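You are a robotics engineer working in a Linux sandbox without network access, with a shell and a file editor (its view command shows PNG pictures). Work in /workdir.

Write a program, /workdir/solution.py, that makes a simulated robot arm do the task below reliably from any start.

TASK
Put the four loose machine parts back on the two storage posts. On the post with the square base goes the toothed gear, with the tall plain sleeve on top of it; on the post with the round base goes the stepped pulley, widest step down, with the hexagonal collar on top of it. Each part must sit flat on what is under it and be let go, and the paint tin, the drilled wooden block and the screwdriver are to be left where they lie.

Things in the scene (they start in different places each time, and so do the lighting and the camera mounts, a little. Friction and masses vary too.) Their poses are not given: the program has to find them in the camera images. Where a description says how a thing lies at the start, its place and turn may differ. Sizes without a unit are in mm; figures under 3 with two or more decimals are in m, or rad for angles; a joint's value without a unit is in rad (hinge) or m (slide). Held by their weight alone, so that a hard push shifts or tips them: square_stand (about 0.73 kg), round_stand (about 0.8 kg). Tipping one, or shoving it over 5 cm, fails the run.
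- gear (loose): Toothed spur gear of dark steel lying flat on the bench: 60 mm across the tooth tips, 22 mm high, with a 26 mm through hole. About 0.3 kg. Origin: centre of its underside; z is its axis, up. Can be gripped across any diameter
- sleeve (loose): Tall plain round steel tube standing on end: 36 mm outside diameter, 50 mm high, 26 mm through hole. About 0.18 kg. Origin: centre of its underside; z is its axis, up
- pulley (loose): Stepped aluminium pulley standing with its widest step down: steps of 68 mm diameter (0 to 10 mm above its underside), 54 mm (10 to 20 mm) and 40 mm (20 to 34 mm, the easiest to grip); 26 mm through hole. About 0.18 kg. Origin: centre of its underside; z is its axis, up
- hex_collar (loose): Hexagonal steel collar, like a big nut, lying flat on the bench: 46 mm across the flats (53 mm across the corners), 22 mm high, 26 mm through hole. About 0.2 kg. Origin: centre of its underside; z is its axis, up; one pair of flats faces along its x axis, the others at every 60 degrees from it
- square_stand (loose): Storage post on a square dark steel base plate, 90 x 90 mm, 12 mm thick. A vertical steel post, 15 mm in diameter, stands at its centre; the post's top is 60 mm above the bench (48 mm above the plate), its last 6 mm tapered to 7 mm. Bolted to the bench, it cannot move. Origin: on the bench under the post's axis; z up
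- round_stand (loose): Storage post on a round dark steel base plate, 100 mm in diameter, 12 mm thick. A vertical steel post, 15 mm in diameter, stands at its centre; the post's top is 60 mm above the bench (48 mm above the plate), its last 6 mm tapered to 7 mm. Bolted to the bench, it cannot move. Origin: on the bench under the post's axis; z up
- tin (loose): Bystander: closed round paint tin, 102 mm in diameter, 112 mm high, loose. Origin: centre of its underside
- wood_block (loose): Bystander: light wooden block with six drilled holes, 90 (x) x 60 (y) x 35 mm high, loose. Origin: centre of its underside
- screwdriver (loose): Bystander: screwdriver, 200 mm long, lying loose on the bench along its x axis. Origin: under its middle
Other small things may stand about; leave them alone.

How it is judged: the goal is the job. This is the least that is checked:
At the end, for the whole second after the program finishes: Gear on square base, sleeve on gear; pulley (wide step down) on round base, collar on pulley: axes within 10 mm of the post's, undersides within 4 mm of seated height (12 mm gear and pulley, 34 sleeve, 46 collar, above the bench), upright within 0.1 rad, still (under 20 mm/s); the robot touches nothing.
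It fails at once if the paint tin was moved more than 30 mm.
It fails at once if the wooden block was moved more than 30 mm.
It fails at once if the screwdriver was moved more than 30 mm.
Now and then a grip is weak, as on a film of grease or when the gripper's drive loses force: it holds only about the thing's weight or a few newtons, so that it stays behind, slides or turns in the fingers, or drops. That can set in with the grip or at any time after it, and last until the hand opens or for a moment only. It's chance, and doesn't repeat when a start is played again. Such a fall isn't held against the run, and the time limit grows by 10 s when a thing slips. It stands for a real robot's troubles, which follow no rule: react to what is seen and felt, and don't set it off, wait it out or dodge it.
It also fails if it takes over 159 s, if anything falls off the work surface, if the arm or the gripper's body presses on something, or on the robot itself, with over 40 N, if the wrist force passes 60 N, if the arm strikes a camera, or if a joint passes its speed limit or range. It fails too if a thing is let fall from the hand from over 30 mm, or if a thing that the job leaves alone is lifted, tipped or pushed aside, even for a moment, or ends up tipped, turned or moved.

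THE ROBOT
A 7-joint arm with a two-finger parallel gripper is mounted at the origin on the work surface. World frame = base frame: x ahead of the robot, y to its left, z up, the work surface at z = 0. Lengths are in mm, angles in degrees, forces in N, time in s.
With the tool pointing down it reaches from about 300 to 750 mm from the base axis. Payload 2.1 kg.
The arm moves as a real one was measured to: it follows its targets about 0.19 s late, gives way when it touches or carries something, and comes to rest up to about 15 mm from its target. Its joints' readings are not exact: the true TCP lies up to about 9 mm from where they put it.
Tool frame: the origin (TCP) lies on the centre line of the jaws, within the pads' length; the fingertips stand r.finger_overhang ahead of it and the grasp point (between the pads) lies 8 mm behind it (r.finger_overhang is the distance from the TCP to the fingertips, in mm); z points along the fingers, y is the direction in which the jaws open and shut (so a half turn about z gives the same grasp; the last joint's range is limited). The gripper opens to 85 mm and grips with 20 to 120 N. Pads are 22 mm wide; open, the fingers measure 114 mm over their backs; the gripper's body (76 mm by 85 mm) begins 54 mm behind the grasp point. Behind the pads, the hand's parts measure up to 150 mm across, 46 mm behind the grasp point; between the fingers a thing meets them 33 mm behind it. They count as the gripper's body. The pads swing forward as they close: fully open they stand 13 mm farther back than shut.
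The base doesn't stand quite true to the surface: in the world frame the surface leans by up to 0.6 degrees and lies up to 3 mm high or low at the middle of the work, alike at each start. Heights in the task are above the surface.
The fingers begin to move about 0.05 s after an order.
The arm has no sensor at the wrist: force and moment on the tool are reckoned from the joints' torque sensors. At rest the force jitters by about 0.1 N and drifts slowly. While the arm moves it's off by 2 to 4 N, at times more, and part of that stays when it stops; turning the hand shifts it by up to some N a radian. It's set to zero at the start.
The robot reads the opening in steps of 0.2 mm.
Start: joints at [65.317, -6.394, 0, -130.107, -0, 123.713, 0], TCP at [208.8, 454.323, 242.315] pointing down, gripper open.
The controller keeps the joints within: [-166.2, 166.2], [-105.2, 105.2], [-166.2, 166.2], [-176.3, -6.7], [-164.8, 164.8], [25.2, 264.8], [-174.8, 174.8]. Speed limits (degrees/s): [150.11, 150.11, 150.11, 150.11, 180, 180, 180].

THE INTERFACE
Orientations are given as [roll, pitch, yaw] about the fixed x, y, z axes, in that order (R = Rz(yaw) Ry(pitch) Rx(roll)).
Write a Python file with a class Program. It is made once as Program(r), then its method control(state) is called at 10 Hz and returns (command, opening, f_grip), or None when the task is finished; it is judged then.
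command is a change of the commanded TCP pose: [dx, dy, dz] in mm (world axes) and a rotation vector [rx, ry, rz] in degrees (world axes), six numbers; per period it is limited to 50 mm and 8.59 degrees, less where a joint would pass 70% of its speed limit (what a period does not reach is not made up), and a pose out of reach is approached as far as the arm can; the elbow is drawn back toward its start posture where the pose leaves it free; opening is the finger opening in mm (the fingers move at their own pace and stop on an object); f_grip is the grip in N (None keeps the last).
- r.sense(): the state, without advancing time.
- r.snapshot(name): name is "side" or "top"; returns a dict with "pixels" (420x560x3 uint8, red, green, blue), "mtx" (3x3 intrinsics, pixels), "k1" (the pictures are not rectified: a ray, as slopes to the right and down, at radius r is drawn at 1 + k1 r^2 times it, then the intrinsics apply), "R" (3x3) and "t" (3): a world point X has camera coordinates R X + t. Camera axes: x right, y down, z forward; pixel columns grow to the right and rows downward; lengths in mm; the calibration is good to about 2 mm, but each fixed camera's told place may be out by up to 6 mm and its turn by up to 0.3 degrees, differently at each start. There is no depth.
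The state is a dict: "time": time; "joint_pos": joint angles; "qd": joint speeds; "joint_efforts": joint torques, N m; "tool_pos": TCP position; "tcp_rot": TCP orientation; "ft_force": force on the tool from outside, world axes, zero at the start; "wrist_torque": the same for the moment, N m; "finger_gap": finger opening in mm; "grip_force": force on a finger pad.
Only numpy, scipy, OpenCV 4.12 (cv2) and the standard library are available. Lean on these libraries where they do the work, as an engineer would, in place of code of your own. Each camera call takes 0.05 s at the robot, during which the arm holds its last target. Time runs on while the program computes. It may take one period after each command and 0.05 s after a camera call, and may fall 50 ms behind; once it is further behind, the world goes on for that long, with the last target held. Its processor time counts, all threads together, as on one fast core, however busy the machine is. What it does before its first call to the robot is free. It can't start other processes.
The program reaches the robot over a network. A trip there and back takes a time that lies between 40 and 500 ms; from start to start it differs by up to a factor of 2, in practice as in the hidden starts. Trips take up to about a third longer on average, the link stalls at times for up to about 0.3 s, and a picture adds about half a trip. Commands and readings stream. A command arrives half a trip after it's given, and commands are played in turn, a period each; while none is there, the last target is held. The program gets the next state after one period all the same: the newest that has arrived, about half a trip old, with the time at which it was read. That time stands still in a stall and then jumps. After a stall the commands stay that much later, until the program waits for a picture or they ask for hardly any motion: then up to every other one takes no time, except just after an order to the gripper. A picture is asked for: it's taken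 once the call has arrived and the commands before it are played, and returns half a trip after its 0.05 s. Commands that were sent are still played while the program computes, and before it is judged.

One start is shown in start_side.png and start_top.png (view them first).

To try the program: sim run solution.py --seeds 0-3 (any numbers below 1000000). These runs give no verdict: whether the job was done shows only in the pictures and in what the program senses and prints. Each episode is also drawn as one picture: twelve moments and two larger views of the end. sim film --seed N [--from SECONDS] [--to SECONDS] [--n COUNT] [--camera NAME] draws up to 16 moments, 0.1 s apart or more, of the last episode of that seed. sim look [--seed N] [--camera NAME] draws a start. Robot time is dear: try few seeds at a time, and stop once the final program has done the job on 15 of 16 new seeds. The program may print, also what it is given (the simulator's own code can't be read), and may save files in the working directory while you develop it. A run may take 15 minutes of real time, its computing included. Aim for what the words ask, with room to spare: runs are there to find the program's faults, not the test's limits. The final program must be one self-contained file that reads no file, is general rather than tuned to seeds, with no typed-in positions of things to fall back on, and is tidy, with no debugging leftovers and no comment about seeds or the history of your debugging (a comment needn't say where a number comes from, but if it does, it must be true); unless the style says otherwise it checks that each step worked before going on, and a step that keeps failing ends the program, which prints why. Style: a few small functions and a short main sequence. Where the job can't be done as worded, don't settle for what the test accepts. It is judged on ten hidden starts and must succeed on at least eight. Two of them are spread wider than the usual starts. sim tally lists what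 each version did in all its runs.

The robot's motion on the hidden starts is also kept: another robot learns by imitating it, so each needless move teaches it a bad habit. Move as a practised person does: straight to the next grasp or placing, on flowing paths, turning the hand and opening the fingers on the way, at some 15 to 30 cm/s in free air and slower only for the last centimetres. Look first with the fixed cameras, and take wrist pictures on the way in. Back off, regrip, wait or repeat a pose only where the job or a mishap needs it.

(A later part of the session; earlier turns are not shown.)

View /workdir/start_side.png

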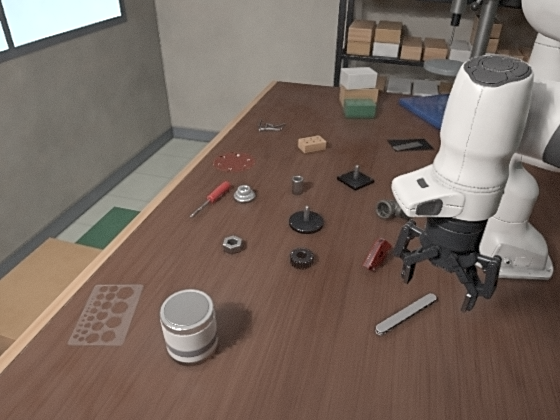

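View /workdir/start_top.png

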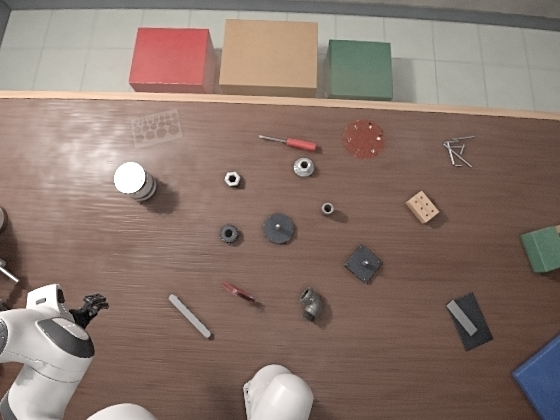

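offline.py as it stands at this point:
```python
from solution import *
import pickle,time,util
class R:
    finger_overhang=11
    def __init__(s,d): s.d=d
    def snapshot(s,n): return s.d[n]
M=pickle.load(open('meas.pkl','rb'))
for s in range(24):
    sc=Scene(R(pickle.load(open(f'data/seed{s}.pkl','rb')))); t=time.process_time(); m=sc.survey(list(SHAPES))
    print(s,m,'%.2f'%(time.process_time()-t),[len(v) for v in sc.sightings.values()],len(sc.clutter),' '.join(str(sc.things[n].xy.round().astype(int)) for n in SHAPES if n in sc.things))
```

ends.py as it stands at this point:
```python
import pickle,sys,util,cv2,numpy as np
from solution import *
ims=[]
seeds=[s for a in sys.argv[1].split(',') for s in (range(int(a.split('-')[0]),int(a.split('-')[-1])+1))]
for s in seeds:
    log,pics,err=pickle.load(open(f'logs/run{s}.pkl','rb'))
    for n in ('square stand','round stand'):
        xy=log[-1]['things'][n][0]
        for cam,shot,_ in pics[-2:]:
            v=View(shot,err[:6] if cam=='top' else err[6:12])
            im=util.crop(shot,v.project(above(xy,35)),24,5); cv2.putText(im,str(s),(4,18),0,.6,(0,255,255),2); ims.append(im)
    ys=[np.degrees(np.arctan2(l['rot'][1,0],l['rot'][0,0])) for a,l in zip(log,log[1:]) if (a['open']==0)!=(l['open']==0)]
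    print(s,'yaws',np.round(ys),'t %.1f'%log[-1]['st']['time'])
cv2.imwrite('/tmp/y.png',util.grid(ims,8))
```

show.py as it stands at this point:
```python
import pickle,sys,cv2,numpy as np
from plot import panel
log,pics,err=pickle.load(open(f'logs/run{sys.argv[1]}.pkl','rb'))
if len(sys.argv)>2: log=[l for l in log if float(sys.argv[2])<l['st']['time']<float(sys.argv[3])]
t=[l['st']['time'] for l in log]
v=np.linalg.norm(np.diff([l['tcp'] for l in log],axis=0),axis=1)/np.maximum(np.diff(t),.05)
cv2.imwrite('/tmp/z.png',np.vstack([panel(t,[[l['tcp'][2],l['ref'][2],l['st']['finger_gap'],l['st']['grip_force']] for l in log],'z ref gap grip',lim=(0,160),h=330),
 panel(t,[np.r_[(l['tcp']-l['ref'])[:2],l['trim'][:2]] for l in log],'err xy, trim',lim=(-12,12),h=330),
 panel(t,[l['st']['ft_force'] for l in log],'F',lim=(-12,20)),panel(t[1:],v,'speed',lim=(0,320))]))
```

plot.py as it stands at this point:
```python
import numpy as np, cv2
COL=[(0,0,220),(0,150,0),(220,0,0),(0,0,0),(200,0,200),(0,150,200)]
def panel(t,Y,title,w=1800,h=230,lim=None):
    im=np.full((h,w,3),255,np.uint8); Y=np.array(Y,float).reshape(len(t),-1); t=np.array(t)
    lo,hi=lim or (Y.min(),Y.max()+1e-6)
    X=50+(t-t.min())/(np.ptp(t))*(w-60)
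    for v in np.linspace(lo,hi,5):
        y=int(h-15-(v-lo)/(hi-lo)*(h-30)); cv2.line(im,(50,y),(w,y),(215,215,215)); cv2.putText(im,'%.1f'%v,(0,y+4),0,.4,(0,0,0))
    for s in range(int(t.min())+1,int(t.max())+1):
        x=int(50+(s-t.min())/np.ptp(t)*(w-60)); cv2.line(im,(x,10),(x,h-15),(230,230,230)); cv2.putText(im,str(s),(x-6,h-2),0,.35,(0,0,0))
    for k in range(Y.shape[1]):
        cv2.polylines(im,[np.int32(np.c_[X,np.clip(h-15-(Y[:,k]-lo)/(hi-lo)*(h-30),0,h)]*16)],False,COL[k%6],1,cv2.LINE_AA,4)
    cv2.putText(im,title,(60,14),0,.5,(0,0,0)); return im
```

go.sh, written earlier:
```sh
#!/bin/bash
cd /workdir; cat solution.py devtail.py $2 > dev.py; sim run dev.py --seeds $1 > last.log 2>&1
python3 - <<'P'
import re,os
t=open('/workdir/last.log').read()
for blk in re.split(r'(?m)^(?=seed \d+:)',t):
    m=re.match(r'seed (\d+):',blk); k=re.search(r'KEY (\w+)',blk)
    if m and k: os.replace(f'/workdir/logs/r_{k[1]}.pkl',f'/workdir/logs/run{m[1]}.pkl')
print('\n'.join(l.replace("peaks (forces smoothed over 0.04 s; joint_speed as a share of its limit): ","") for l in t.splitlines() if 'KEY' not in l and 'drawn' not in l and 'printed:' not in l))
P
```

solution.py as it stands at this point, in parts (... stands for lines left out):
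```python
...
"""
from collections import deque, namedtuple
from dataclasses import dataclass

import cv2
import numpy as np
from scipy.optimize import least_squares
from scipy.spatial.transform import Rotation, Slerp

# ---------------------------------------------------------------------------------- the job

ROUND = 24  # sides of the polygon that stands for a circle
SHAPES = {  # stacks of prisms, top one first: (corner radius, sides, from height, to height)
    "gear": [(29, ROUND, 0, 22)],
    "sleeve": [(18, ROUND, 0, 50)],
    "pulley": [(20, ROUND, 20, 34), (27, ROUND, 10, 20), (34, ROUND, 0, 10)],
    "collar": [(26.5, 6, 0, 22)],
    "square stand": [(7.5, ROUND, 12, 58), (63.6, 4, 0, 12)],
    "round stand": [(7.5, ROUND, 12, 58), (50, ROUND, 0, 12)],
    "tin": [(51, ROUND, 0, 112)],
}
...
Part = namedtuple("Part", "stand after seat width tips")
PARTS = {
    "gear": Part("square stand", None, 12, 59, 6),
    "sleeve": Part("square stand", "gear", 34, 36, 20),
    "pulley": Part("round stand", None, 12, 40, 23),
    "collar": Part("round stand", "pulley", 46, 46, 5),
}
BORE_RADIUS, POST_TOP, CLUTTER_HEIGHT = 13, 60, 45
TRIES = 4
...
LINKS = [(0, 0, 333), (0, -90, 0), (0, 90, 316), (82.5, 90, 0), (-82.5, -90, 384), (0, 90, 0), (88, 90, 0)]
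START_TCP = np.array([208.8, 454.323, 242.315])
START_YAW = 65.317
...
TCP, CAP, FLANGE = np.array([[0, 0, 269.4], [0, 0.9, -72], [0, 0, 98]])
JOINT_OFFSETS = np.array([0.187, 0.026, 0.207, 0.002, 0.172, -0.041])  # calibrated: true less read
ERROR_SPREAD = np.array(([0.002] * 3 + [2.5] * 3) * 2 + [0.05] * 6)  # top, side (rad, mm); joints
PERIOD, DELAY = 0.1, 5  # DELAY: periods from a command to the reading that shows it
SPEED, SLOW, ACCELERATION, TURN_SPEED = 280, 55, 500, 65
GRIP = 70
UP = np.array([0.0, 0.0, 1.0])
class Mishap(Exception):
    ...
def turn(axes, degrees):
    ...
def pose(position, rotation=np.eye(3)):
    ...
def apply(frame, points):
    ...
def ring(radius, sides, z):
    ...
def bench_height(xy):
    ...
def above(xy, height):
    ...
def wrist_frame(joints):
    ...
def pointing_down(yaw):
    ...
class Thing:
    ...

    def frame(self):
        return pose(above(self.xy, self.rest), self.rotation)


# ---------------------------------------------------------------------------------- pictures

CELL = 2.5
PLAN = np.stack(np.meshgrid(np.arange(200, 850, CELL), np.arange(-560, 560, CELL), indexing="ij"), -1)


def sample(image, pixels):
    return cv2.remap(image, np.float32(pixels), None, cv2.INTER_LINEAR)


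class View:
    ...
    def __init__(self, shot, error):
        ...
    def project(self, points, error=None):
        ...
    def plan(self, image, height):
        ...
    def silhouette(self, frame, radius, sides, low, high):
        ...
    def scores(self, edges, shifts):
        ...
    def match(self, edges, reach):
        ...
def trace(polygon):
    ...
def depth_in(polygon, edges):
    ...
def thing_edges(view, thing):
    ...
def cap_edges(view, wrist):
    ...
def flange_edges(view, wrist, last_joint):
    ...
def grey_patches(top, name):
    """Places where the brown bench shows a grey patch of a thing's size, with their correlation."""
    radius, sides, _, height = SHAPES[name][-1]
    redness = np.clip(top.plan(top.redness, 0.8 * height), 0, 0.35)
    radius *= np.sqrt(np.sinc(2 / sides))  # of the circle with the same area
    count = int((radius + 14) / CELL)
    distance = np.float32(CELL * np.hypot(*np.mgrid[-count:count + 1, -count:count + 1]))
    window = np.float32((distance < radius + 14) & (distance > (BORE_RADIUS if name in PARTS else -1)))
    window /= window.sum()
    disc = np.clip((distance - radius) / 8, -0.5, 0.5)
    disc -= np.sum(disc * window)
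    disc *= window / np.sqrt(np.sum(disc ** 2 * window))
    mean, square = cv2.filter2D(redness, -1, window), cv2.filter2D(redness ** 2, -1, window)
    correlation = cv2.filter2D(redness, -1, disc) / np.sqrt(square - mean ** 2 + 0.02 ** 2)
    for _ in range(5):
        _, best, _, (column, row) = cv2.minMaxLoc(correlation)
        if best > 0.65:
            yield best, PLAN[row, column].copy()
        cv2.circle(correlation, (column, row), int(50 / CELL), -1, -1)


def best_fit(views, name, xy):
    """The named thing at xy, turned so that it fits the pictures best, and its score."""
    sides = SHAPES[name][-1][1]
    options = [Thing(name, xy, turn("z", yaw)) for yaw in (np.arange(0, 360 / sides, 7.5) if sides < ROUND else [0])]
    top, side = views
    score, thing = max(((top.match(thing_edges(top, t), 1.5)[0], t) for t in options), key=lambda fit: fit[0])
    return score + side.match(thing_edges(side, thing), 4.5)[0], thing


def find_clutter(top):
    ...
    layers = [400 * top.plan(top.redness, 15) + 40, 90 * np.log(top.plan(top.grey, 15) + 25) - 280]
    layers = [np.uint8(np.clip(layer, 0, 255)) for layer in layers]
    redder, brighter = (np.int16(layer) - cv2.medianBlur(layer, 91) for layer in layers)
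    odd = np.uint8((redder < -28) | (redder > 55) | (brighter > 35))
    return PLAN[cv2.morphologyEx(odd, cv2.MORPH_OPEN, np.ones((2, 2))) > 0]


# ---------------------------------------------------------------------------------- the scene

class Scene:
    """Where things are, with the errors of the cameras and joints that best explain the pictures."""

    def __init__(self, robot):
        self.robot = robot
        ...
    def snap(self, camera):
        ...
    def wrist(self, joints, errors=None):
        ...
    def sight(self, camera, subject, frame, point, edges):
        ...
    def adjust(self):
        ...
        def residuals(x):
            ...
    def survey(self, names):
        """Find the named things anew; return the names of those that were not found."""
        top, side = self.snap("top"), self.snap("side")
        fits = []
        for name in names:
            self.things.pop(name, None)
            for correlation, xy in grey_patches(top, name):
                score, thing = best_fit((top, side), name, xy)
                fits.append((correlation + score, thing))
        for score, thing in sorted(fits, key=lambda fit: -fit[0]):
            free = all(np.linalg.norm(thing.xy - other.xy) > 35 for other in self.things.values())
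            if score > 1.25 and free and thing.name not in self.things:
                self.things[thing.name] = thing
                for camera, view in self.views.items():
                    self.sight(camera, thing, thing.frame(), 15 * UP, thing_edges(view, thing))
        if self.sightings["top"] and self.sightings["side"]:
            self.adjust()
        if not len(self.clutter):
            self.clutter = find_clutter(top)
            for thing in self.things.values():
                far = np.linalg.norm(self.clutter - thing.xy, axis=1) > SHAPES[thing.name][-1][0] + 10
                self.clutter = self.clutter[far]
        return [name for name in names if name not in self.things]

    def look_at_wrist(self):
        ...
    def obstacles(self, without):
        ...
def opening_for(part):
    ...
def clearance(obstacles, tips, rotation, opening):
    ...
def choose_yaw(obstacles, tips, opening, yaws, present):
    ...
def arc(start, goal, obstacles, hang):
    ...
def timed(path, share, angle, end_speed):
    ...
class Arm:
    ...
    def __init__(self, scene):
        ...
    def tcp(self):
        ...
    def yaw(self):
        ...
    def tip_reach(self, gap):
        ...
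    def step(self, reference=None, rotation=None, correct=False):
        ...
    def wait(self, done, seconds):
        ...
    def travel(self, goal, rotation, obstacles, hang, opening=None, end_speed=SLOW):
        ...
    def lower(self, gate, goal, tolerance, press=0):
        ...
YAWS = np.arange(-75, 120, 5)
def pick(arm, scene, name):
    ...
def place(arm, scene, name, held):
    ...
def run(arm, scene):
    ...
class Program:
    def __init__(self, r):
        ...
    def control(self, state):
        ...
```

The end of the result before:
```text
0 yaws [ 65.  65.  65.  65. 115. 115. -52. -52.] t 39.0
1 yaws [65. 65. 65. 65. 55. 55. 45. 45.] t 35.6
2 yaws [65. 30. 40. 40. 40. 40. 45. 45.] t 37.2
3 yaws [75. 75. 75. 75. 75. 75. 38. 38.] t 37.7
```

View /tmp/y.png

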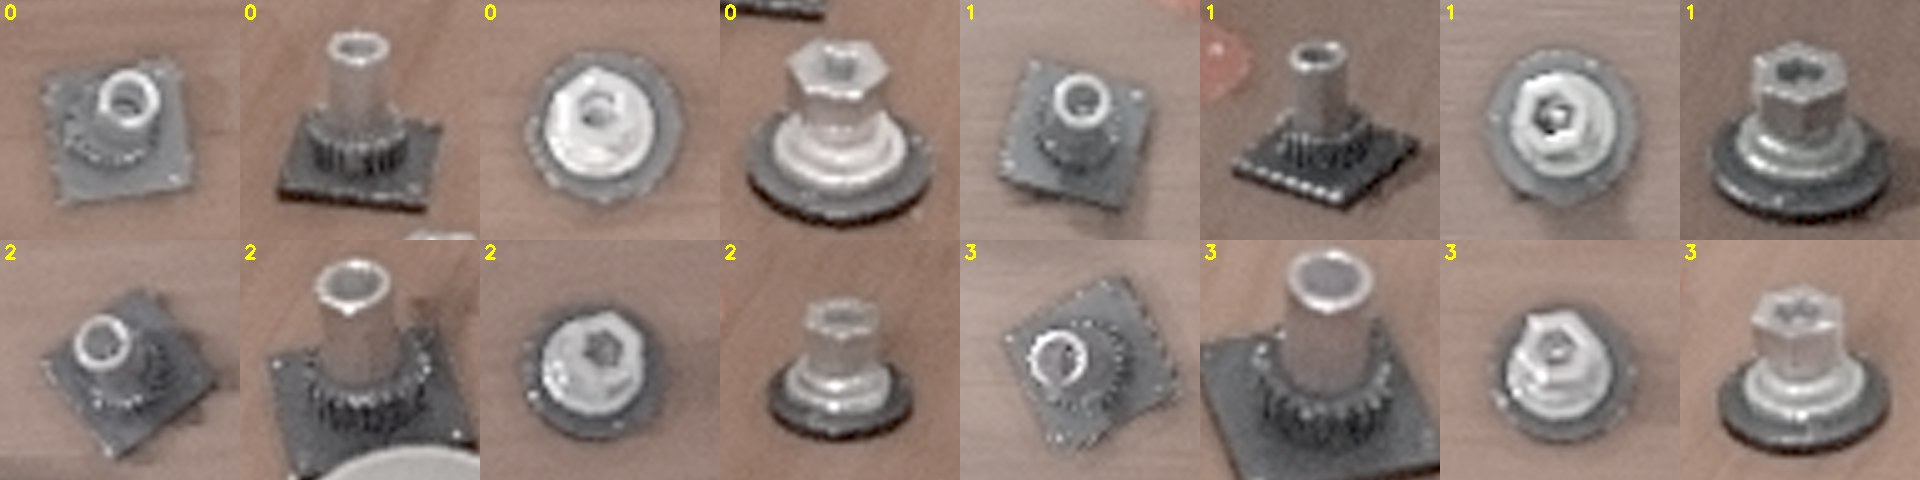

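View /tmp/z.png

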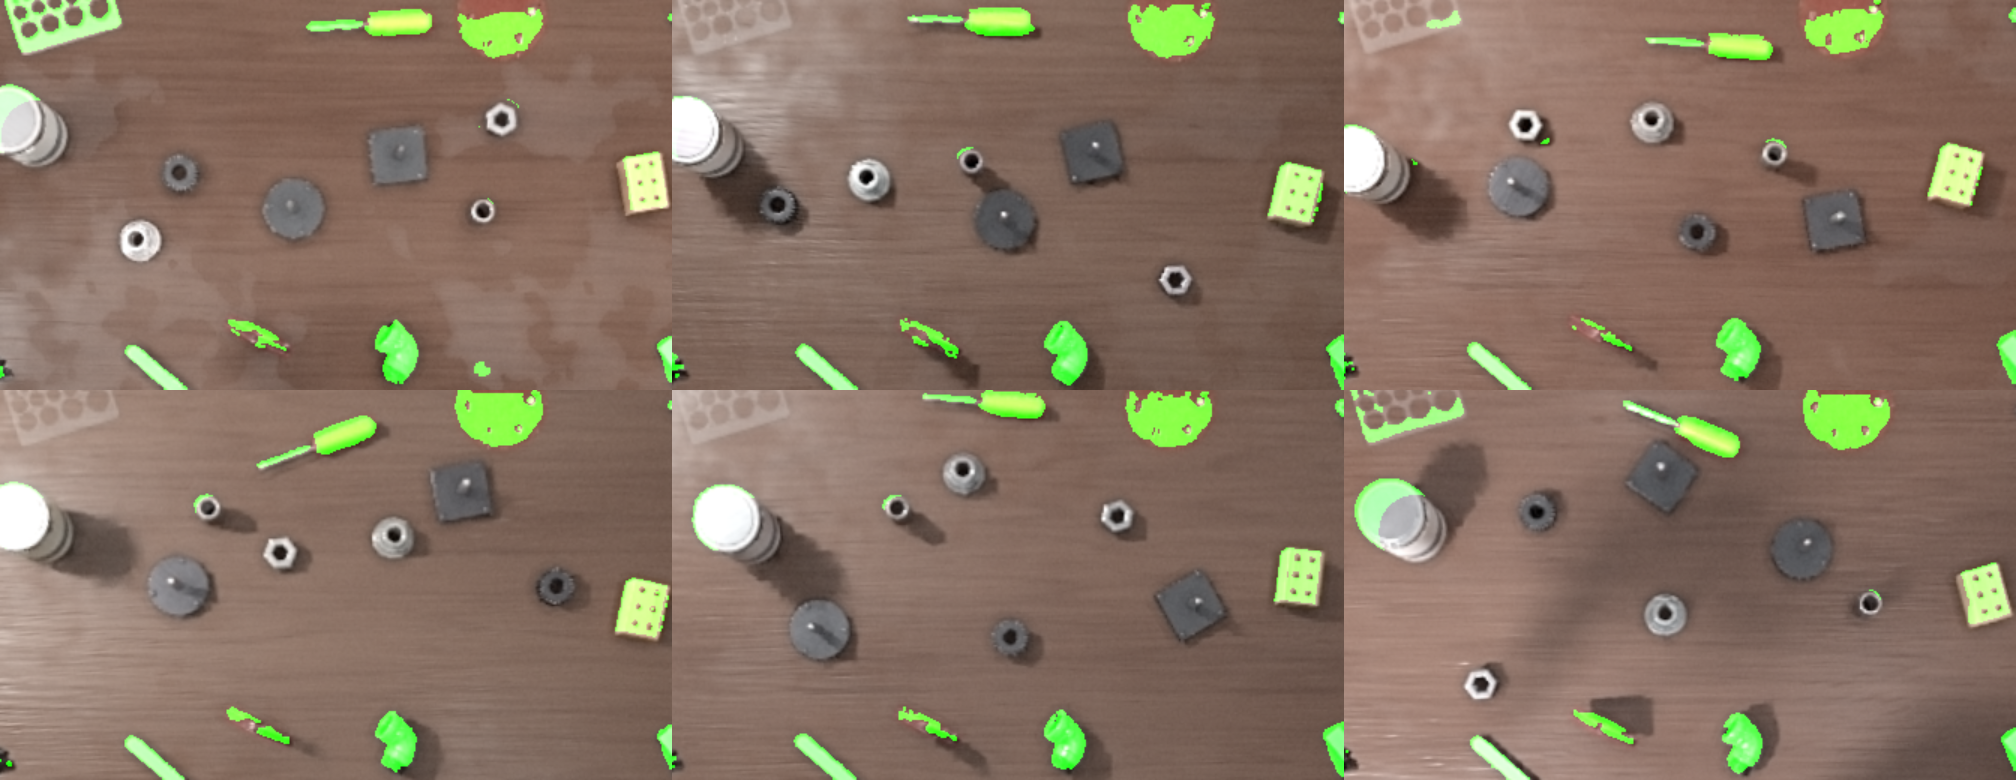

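```bash
cd /workdir; python3 - <<'E'
s=open('solution.py').read()
s=s.replace("CELL = 2.5","CELL = 3").replace("np.arange(200, 850, CELL), np.arange(-560, 560, CELL)","np.arange(150, 870, CELL), np.arange(-660, 660, CELL)")
s=s.replace("from scipy.spatial","from scipy.signal import fftconvolve\nfrom scipy.spatial")
s=s.replace('''    mean, square = cv2.filter2D(redness, -1, window), cv2.filter2D(redness ** 2, -1, window)
    correlation = cv2.filter2D(redness, -1, disc) / np.sqrt(square - mean ** 2 + 0.02 ** 2)
''','''    mean, square, product = (fftconvolve(image, np.float32(kernel), "same")
                             for image, kernel in ((redness, window), (redness ** 2, window), (redness, disc)))
    correlation = product / np.sqrt(square - mean ** 2 + 0.02 ** 2)
''')
a=s.index('def best_fit'); b=s.index('# ---------------------------------------------------------------------------------- the scene')
s=s[:a]+'''def best_fit(top, side, options):
    """Of the guesses at a thing, the one that fits the pictures best, moved into place; and its score."""
    score, shift, thing = max(((*top.match(thing_edges(top, t), 1.5), t) for t in options), key=lambda fit: fit[0])
    origin, *axes = top.project(above(thing.xy, thing.rest) + [[0, 0, 0], [1, 0, 0], [0, 1, 0]])
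    thing.xy = thing.xy + np.linalg.solve(np.transpose(axes - origin), shift)
    return score + side.match(thing_edges(side, thing), 4.5)[0], thing


def upright(name, xy, rest=0):
    """Guesses at a thing standing upright, in each turn that looks different."""
    sides = SHAPES[name][-1][1]
    return [Thing(name, xy, turn("z", yaw), rest) for yaw in (np.arange(0, 360 / sides, 10) if sides < ROUND else [0])]


def find_clutter(top, things):
    """Points of the plan that differ from the bench around them and are none of the known things."""
    layers = [400 * top.plan(top.redness, 15) + 40, 90 * np.log(top.plan(top.grey, 15) + 25) - 280]
    layers = [np.uint8(np.clip(layer, 0, 255)) for layer in layers]
    redder, brighter = (np.int16(layer) - cv2.medianBlur(layer, 81) for layer in layers)
    known = np.zeros(top.grey.shape, np.uint8)
    for thing in things:
        for radius, sides, low, high in SHAPES[thing.name]:
            cv2.fillConvexPoly(known, np.int32(top.silhouette(thing.frame(), radius + 10, sides, low, high).round()), 1)
    odd = ((redder < -28) | (redder > 55) | (brighter > 35)) & (top.plan(known, 15) == 0)
    _, labels, stats, _ = cv2.connectedComponentsWithStats(np.uint8(odd))
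    return PLAN[odd & (stats[labels, cv2.CC_STAT_AREA] > 15)]


'''+s[b:]
s=s.replace("best_fit((top, side), name, xy)","best_fit(top, side, upright(name, xy))")
a=s.index('            self.clutter = find_clutter(top)'); b=s.index('        return [name for name in names')
s=s[:a]+"            self.clutter = find_clutter(top, self.things.values())\n"+s[b:]
s=s.replace("500, 65","500, 75")
open('solution.py','w').write(s)
E
OMP_NUM_THREADS=1 python3 offline.py | cut -c1-130;  ./go.sh 4-15; python3 ends.py 4-15
```

View /tmp/y.png

```text
0 [] 0.61 [7, 7] 8192 [561 259] [ 493 -238] [448 330] [ 650 -275] [ 593 -102] [502  72] [622 501]
1 [] 0.53 [7, 7] 6730 [ 540 -206] [541 295] [540  -7] [381 347] [ 666 -168] [429  45] [606 453]
2 [] 0.54 [7, 7] 6945 [508   3] [557 287] [ 536 -267] [688  77] [668 253] [ 649 -196] [571 421]
3 [] 0.50 [7, 7] 6957 [646 127] [468 -20] [ 555 -163] [ 363 -287] [389 311] [693  25] [527 457]
4 [] 0.55 [7, 6] 6698 [623 301] [444 332] [559 120] [602   3] [ 396 -305] [ 594 -171] [594 409]
5 [] 0.53 [7, 7] 7108 [505 379] [572  57] [550 232] [ 383 -280] [ 597 -142] [484   6] [603 490]
6 [] 0.51 [7, 7] 6160 [482 106] [ 576 -291] [627 225] [ 492 -230] [386 218] [524 -73] [618 483]
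7 [] 0.56 [7, 7] 6495 [ 601 -191] [625 195] [612 111] [523 -34] [ 489 -353] [482 293] [568 484]
8 [] 0.56 [7, 7] 8064 [575 -10] [468 -86] [647 273] [ 485 -221] [364 254] [ 609 -306] [618 467]
9 [] 0.58 [7, 7] 6873 [462 -29] [ 585 -155] [645  46] [638 255] [ 484 -260] [537 270] [558 501]
10 [] 0.55 [7, 7] 7254 [546 210] [590 294] [662 -86] [ 659 -277] [549   0] [ 533 -318] [585 417]
11 [] 0.57 [7, 7] 6540 [ 521 -369] [644 203] [604 -98] [578  89] [ 683 -213] [525 260] [612 485]
12 [] 0.53 [7, 7] 6803 [606 203] [ 569 -211] [ 680 -227] [501  95] [398 376] [572 -40] [629 439]
13 [] 0.60 [7, 7] 6666 [ 553 -131] [548 344] [452 -40] [611 164] [587 -19] [ 663 -227] [641 455]
14 [] 0.54 [7, 7] 6773 [537 303] [682  85] [ 419 -142] [ 602 -236] [654 236] [451  -7] [544 452]
15 [] 0.57 [7, 7] 6788 [549 281] [445  88] [675  74] [ 526 -187] [ 569 -318] [665 272] [554 424]
16 [] 0.54 [7, 7] 6690 [ 610 -322] [ 392 -199] [468 250] [538 185] [713  82] [432  37] [600 444]
17 [] 0.55 [7, 7] 6079 [651  63] [597 178] [ 427 -169] [ 525 -304] [424  68] [513 274] [598 423]
18 [] 0.56 [7, 7] 6989 [436  -5] [643 178] [710  73] [ 638 -182] [ 491 -306] [449 314] [608 428]
19 [] 0.58 [7, 7] 6145 [510 261] [ 530 -195] [676 -93] [451  58] [ 444 -342] [648 158] [634 487]
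20 [] 0.54 [7, 7] 6919 [ 409 -348] [406 252] [621 -73] [568 225] [ 649 -302] [ 449 -138] [601 464]
21 [] 0.68 [7, 6] 5324 [ 667 -252] [ 336 -348] [446   9] [647 -77] [428 338] [698 141] [626 473]
22 [] 0.66 [7, 6] 7045 [643 236] [ 488 -310] [474  23] [357 328] [705  28] [ 585 -206] [613 439]
23 [] 0.59 [7, 7] 6503 [629 -31] [579 200] [666 239] [ 435 -325] [488 -15] [ 601 -161] [590 482]
seed 4: ran (45.18 s, 0.54 s of it while the program computed)
  {'wrist_N': 12.64, 'joint_speed': 0.34}
seed 5: ran (42.16 s, 0.53 s of it while the program computed)
  {'wrist_N': 14.25, 'joint_speed': 0.22}
seed 6: ran (36.51 s, 0.43 s of it while the program computed)
  {'wrist_N': 19.62, 'joint_speed': 0.38}
    sleeve it stopped 18 mm above its seat
seed 7: ran (44.6 s, 0.58 s of it while the program computed)
  {'wrist_N': 14.0, 'joint_speed': 0.26}
seed 8: ran (40.82 s, 0.47 s of it while the program computed)
  {'wrist_N': 14.54, 'joint_speed': 0.34}
seed 9: ran (35.17 s, 0.45 s of it while the program computed)
  {'wrist_N': 15.1, 'joint_speed': 0.29}
seed 10: ran (41.48 s, 0.54 s of it while the program computed)
  {'wrist_N': 14.19, 'joint_speed': 0.32}
seed 11: ran (42.17 s, 0.68 s of it while the program computed)
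  {'wrist_N': 12.89, 'joint_speed': 0.33}
seed 12: ran (43.34 s, 0.62 s of it while the program computed)
  {'wrist_N': 12.34, 'joint_speed': 0.3}
seed 13: ran (39.34 s, 0.4 s of it while the program computed)
  {'wrist_N': 13.22, 'joint_speed': 0.36}
seed 14: ran (36.88 s, 0.47 s of it while the program computed)
  {'wrist_N': 12.43, 'joint_speed': 0.31}
seed 15: ran (41.85 s, 0.48 s of it while the program computed)
  {'wrist_N': 14.34, 'joint_speed': 0.41}
12 run
4 yaws [105. 105. 105. 105.  80.  80.  80.  80.] t 42.5
5 yaws [65. 65. 65. 65. 65. 65. 30. 30.] t 39.1
6 yaws [65. 65. 65. 65. 10. 10. 10.] t 34.0
7 yaws [65. 65. 30. 30. 30. 30. 30. 30.] t 41.6
8 yaws [65. 65. 40. 40. 40. 40. 40. 40.] t 37.8
9 yaws [65. 65. 65. 65. 65. 65. 30. 30.] t 32.6
10 yaws [65. 65. 25. 25.  0.  0. 70. 70.] t 38.3
11 yaws [65. 65. 40. 40. 40. 25. 25. 25.] t 39.6
12 yaws [65. 65. 65. 65. 30. 30. 30. 30.] t 40.4
13 yaws [65. 65. 65. 65. 50. 50. 50. 50.] t 36.9
14 yaws [65. 65. 65. 65. 65. 65. 80. 80.] t 34.2
15 yaws [40. 40. 40. 40. 40. 40. 20. 20.] t 39.0
```

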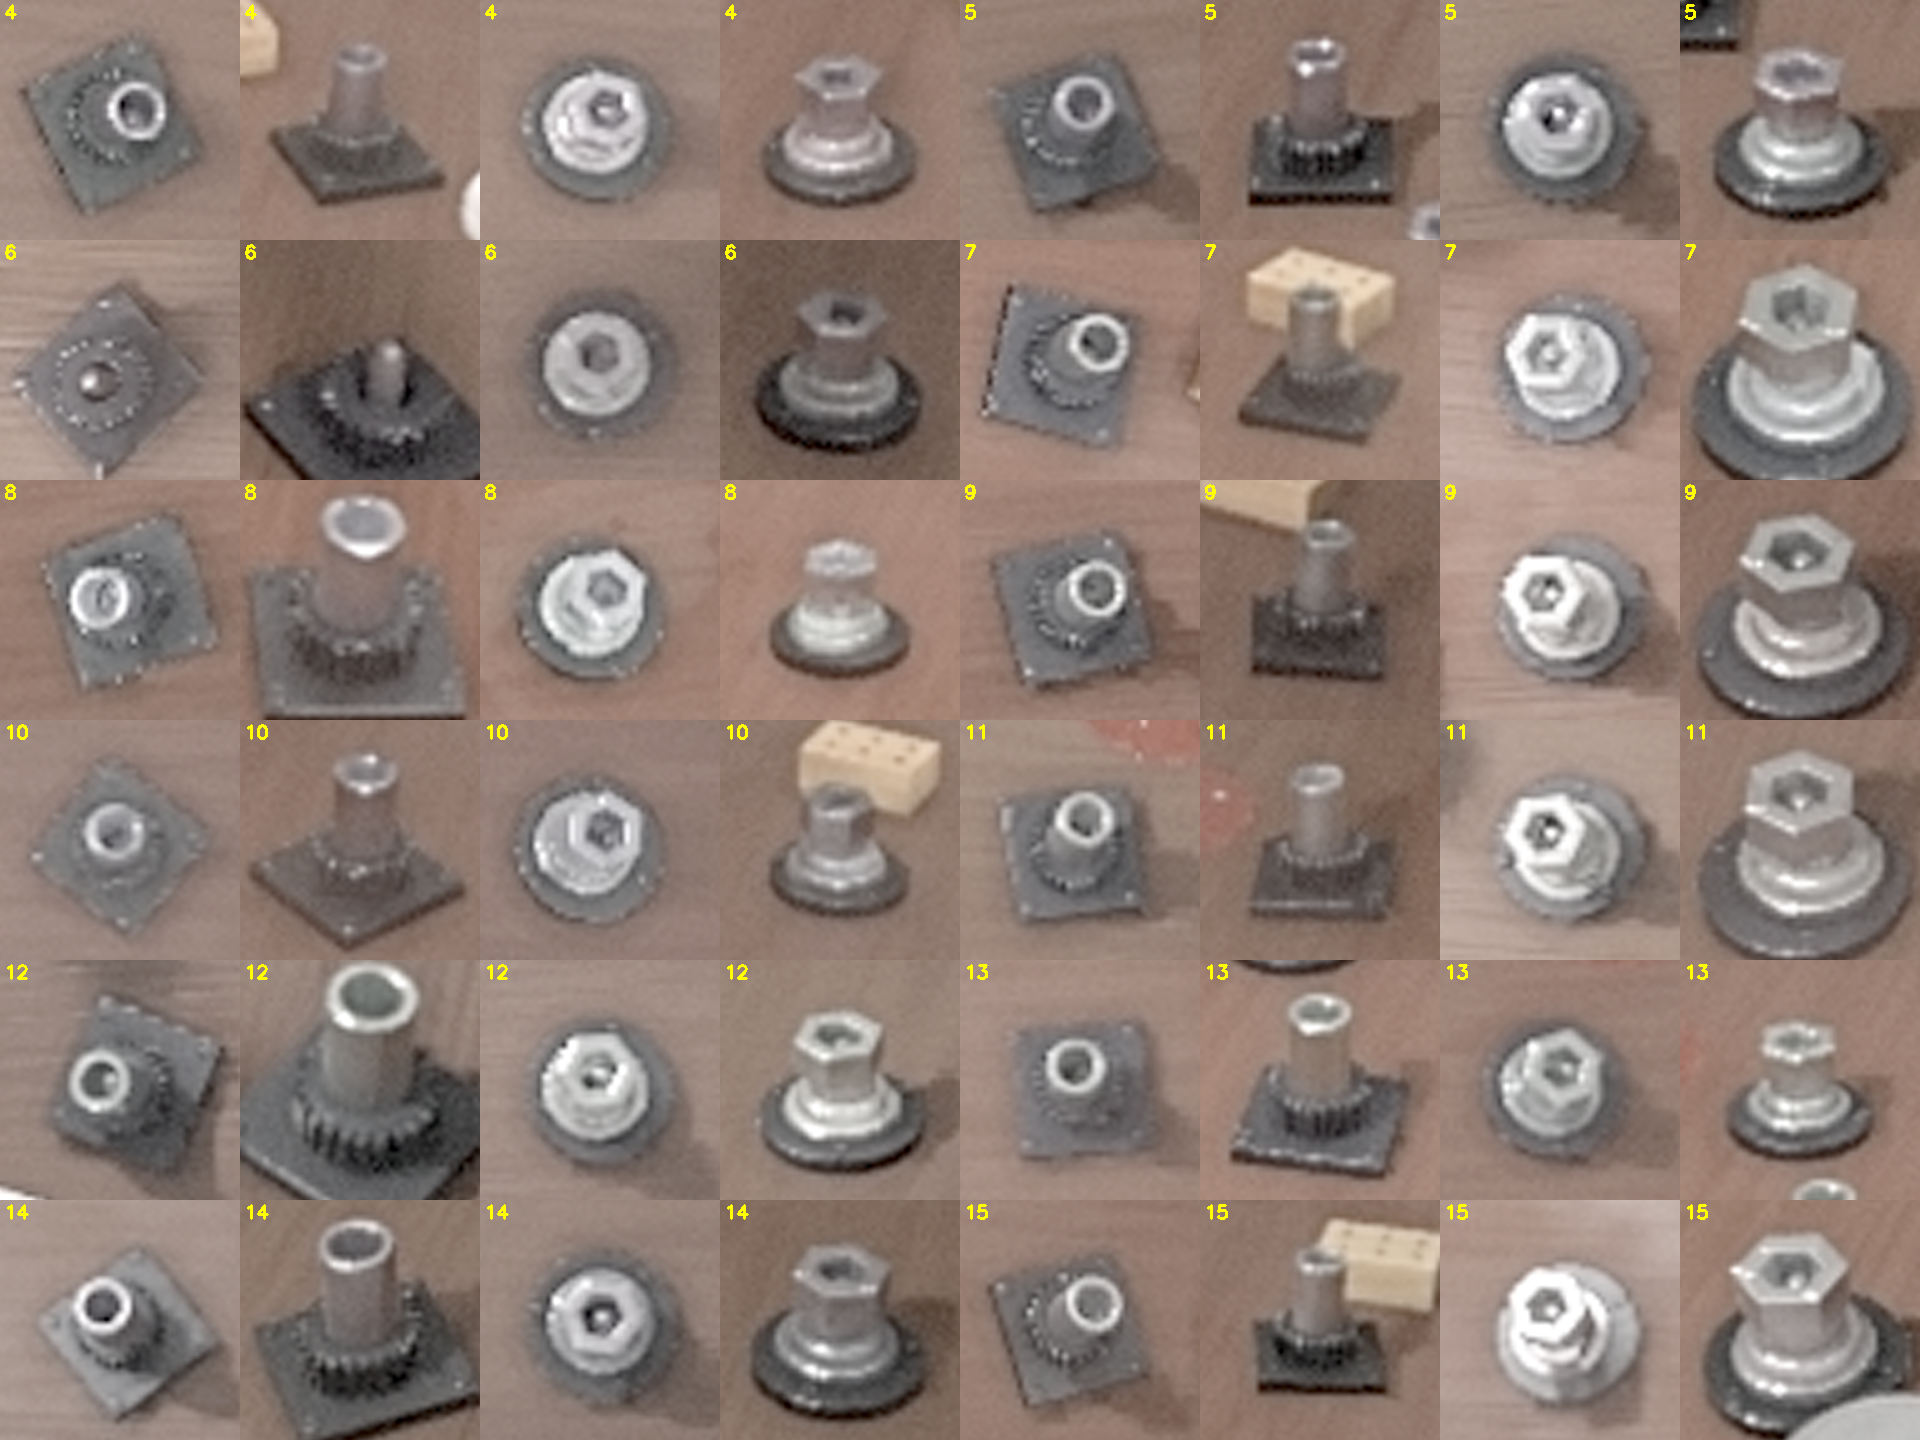

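```bash
cd /workdir; python3 show.py 6 22 34; sim film --seed 6 --from 25 --to 32.5 --n 16; python3 - <<'E'
import pickle,numpy as np,util
from solution import *
for s in range(16):
    log,pics,err=pickle.load(open(f'logs/run{s}.pkl','rb'))
    seg={}
    k=0
    for a,l in zip(log,log[1:]):
        if 'place' in l['where']:
            if 'place' not in a['where']: k+=1
            if l['open']==0: seg.setdefault(k,[]).append(l)
    print(s,' | '.join('gap %.1f-%.1f F %.0f-%.0f'%(min(g:=[l['st']['finger_gap'] for l in v]),max(g),min(f:=[l['st']['grip_force'] for l in v]),max(f)) for v in seg.values()))
E
```

View /tmp/z.png

```text
picture: /workdir/pics/part_0_6.png
0 gap 36.6-36.8 F 70-70 | gap 58.8-58.8 F 75-76 | gap 34.4-34.4 F 70-70 | gap 44.3-44.3 F 75-76
1 gap 36.4-36.4 F 69-70 | gap 58.0-58.0 F 80-80 | gap 35.0-35.0 F 70-70 | gap 44.3-44.3 F 74-75
2 gap 58.6-58.6 F 74-75 | gap 33.9-33.9 F 70-71 | gap 36.4-36.4 F 73-74 | gap 44.7-44.7 F 73-74
3 gap 58.2-58.2 F 79-80 | gap 33.3-33.5 F 67-78 | gap 36.6-38.1 F 36-71 | gap 44.5-44.5 F 73-74
4 gap 58.0-58.0 F 80-80 | gap 36.6-36.6 F 72-73 | gap 44.3-44.3 F 75-76 | gap 34.4-34.4 F 70-70
5 gap 58.2-58.2 F 79-80 | gap 33.9-33.9 F 70-70 | gap 36.8-36.8 F 70-71 | gap 44.5-44.5 F 72-75
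6 gap 58.0-58.0 F 80-81 | gap 36.6-36.6 F 71-71 | gap 44.3-44.3 F 75-76 | gap 32.3-34.8 F 4-75
7 gap 36.8-36.8 F 70-71 | gap 44.9-44.9 F 72-72 | gap 58.0-58.0 F 79-80 | gap 33.5-33.5 F 70-71
8 gap 37.1-37.1 F 70-71 | gap 44.5-44.5 F 74-74 | gap 58.2-58.2 F 78-80 | gap 33.5-34.2 F 37-71
9 gap 58.8-58.8 F 76-77 | gap 35.0-35.0 F 70-70 | gap 36.4-36.4 F 73-74 | gap 44.3-44.3 F 76-76
10 gap 58.0-58.0 F 80-80 | gap 36.4-36.4 F 73-73 | gap 44.3-44.3 F 74-75 | gap 34.6-34.6 F 70-71
11 gap 36.8-36.8 F 70-71 | gap 44.3-44.3 F 75-76 | gap 58.0-58.6 F 52-80 | gap 34.8-35.4 F 47-70
12 gap 58.6-58.6 F 75-76 | gap 34.6-34.6 F 70-70 | gap 36.4-37.1 F 55-73 | gap 44.3-44.3 F 74-75
13 gap 36.8-36.8 F 70-71 | gap 59.0-59.4 F 60-77 | gap 44.5-44.5 F 74-75 | gap 33.7-33.7 F 70-71
14 gap 58.6-58.6 F 76-77 | gap 33.5-33.7 F 71-72 | gap 36.8-38.3 F 44-71 | gap 44.5-44.5 F 74-78
15 gap 58.2-58.2 F 79-79 | gap 36.6-36.6 F 73-74 | gap 34.8-34.8 F 70-70 | gap 44.5-44.5 F 75-75
```

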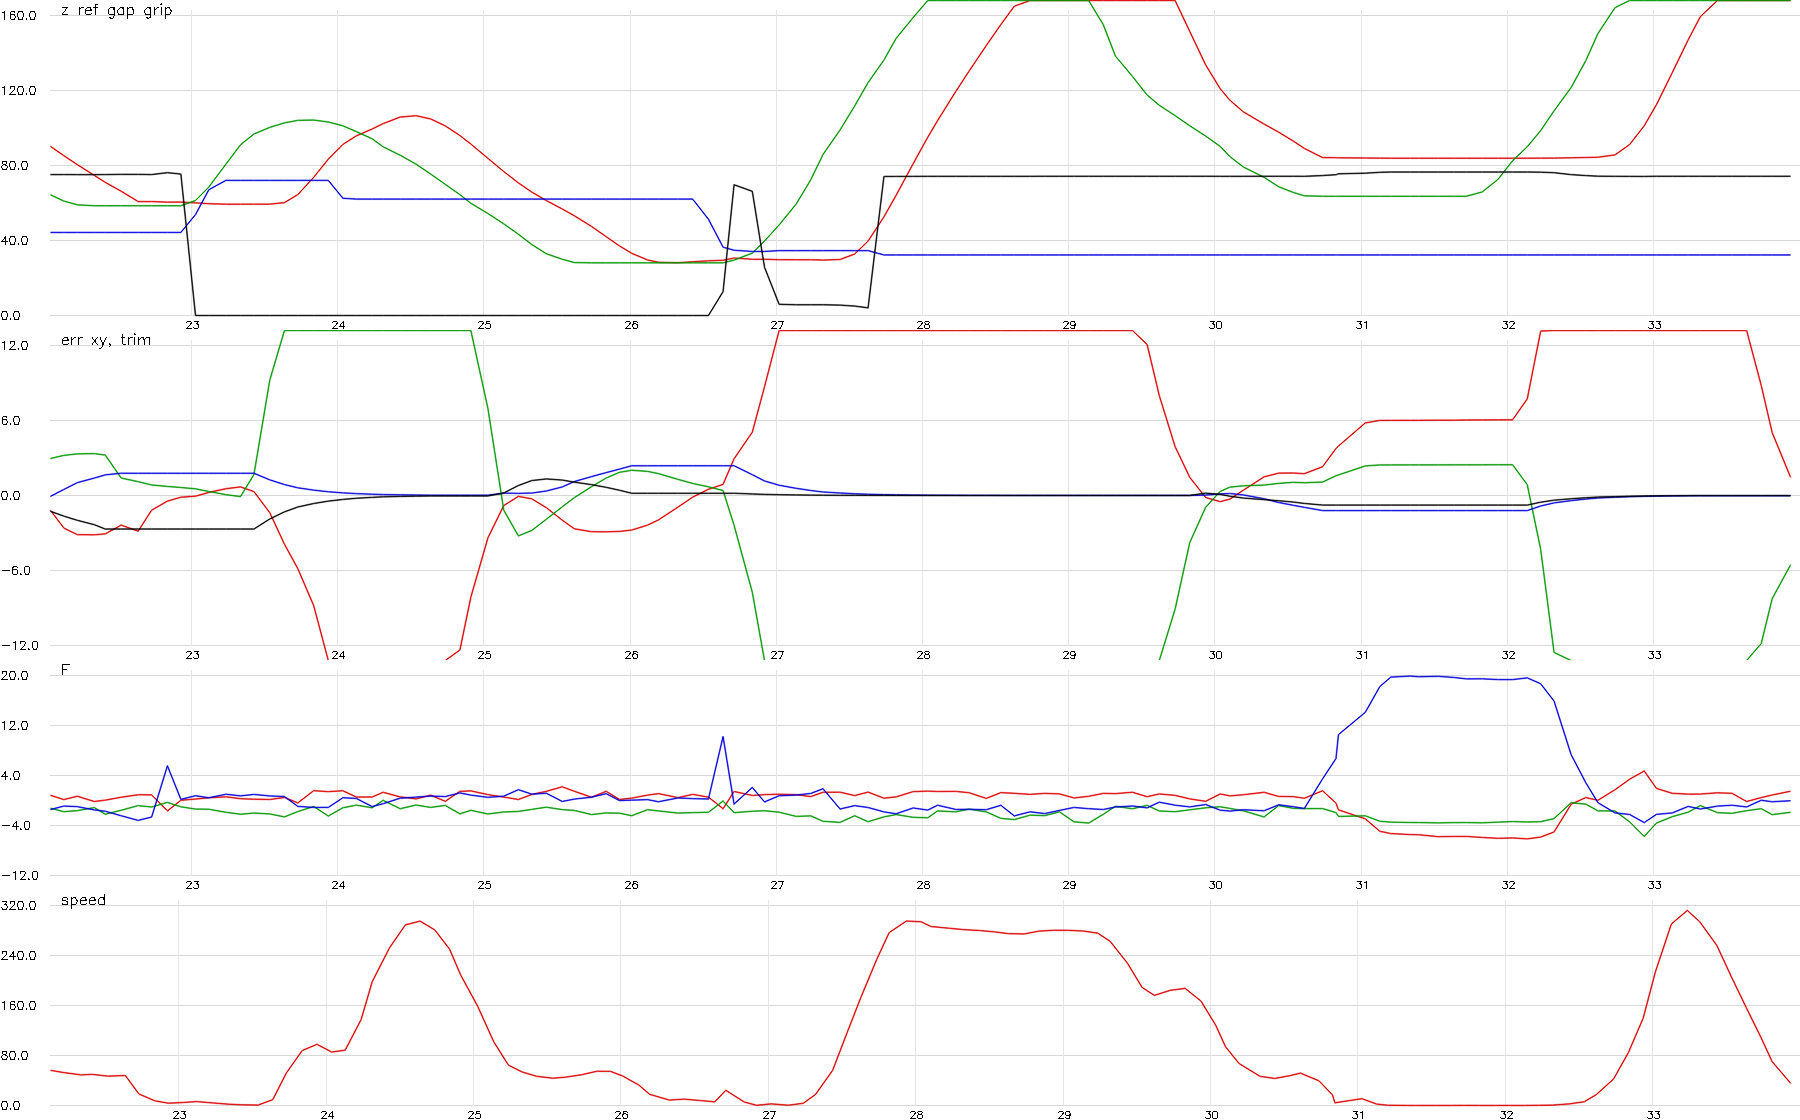

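View /workdir/pics/part_0_6.png

```bash
cd /workdir; cat > stats.py <<'E'
import pickle,sys,numpy as np,util,cv2
from solution import *
from plot import panel
seeds=[s for a in sys.argv[1].split(',') for s in (range(int(a.split('-')[0]),int(a.split('-')[-1])+1))]
E={'pick':[],'place':[]};D={'pick':[],'place':[]};off=[];Z={'pick':[],'place':[]};dur={'pick':[],'place':[]}
for s in seeds:
    log,pics,err=pickle.load(open(f'logs/run{s}.pkl','rb'))
    i=0
    while i<len(log):
        if 'lower' in log[i]['where']:
            j=i
            while j<len(log)-1 and 'lower' in log[j]['where']: j+=1
            k='pick' if 'pick' in log[i]['where'] else 'place'
            u=log[i]['ref'][:2]/np.linalg.norm(log[i]['ref'][:2]); t=np.array([-u[1],u[0]])
            sg=np.sign((log[i]['ref']-log[i-12]['ref'])[:2]@t); sr=np.sign((log[i]['ref']-log[i-12]['ref'])[:2]@u)
            E[k].append([[(e:=(log[min(m,j)]['tcp']-log[i]['ref'])[:2])@u,e@t*sg,log[min(m,j)]['trim'][:2]@u,log[min(m,j)]['trim'][:2]@t*sg] for m in range(i,i+22)])
            z=np.array([l['ref'][2] for l in log[i:j]]); D[k].append(np.sum((np.diff(z)>-.3)&(z[1:]>z.min()+3))); dur[k].append(j-i)
            Z[k].append(log[min(j+4,len(log)-1)]['tcp'][2]-z.min())
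            i=j
        i+=1
    v=View(pics[-2][1],err[:6]); o=[]
    for n in ('sleeve','collar'):
        if n in log[-1]['things'] and log[-1]['things'][n][1]>0:
            xy=log[-1]['things'][PARTS[n].stand][0]
            sc,sh=v.match(trace(v.project(apply(pose(above(xy,PARTS[n].seat)),ring(13,24,SHAPES[n][0][3])))) if n=='collar' else thing_edges(v,Thing(n,xy,np.eye(3),34)),2.3)
            o.append(np.linalg.norm(sh)*3.2)
    off+=o
for k in E:
    e=np.array(E[k]); print(k,'dwell',np.bincount(D[k]),'dur',np.mean(dur[k]),'z-ref %.1f+-%.1f'%(np.mean(Z[k]),np.std(Z[k])))
    for c,n in enumerate(('rad','tan','trim r','trim t')): print(' ',n,e[:,::2,c].mean(0).round(1),e[:,::2,c].std(0).round(1))
print('final offsets',np.sort(off).round(1))
E
python3 stats.py 0-15
```

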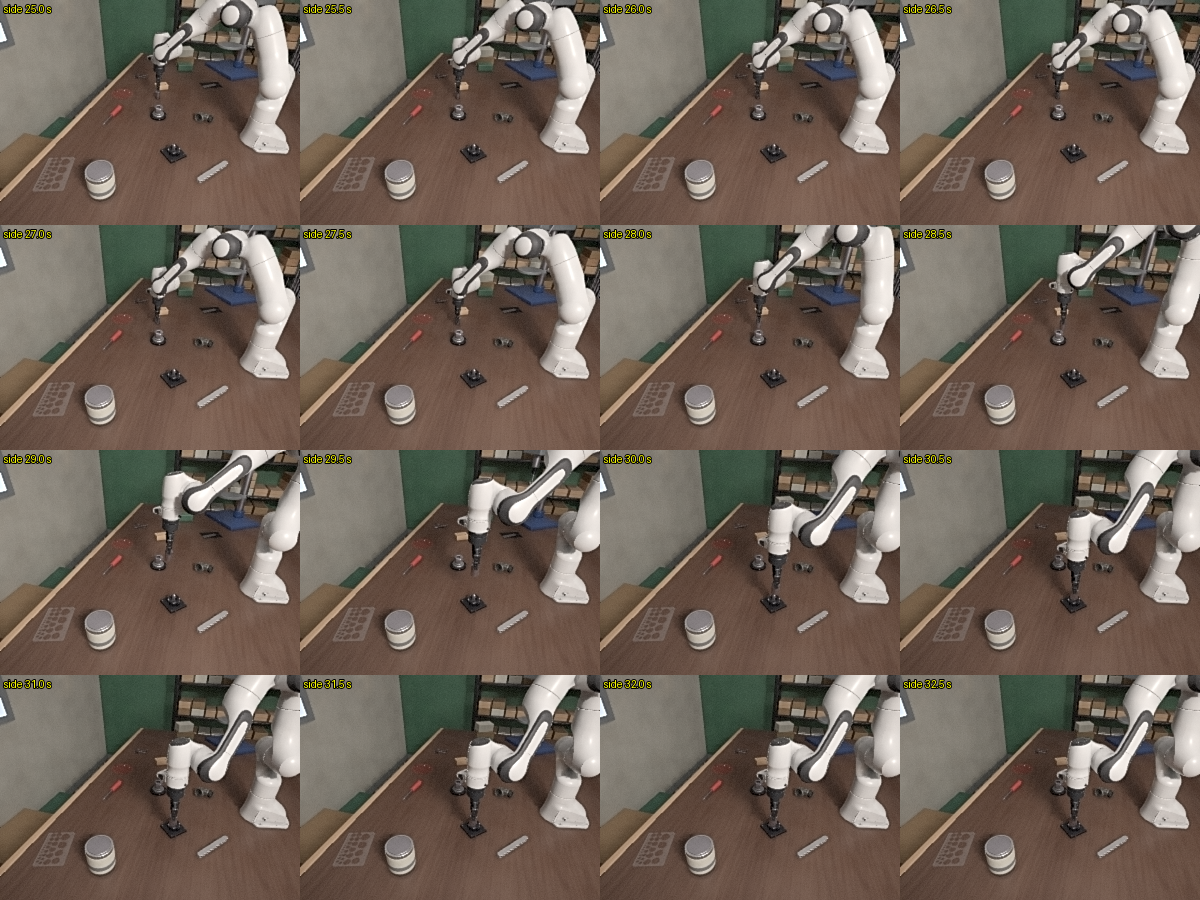

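```text
pick dwell [62  2] dur 12.0625 z-ref 1.1+-0.7
  rad [-15.2  -6.1  -1.2  -0.7  -1.2  -1.3  -1.3  -1.3  -1.3  -1.3  -1.3] [30.6 15.1  4.7  2.3  1.9  1.4  1.2  1.1  1.1  1.1  1.1]
  tan [-38.9 -11.3   1.2   2.1   0.6  -0.1  -0.4  -0.6  -0.6  -0.6  -0.6] [24.1 12.   3.3  1.6  1.3  1.3  1.3  1.3  1.2  1.2  1.2]
  trim r [0.  0.2 0.4 0.6 0.8 1.1 1.2 1.3 1.3 1.3 1.3] [0.3 0.6 1.2 1.7 1.9 2.1 2.2 2.1 2.1 2.1 2.1]
  trim t [-0.1 -0.2 -0.5 -1.1 -1.1 -1.  -1.  -1.  -1.  -1.  -1. ] [0.4 0.7 0.9 0.8 0.8 0.9 0.9 1.  1.  1.  1. ]
place dwell [32  5  2  5 10  9  1] dur 18.046875 z-ref 2.4+-2.3
  rad [-13.1  -7.1  -3.3  -1.7  -2.   -1.4  -0.6  -0.5  -0.8  -0.9  -0.9] [28.7 14.1  5.8  2.6  1.9  1.7  1.8  1.8  1.7  1.7  1.6]
  tan [-44.9 -14.4  -0.4   1.6   0.8   0.4   0.2   0.   -0.   -0.   -0. ] [20.7 11.2  3.9  1.6  1.6  1.4  1.3  1.2  0.9  0.9  0.9]
  trim r [0.  0.  0.7 1.2 1.4 1.8 1.8 1.9 2.  2.1 2.1] [0.1 0.1 1.2 1.8 1.7 2.  2.  1.9 2.  2.  2. ]
  trim t [ 0.   0.   0.1 -0.5 -0.7 -0.6 -0.7 -0.7 -0.6 -0.6 -0.6] [0.  0.  0.8 0.9 1.  1.2 1.3 1.3 1.4 1.4 1.4]
final offsets [0.6 0.6 0.9 1.8 2.1 2.1 2.4 2.5 2.5 2.5 2.7 3.  3.  3.  3.1 3.5 3.7 3.7 3.9 3.9 4.3 4.4 4.4 4.5 5.  5.  5.2 5.5 5.6 5.7 6. ]
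```

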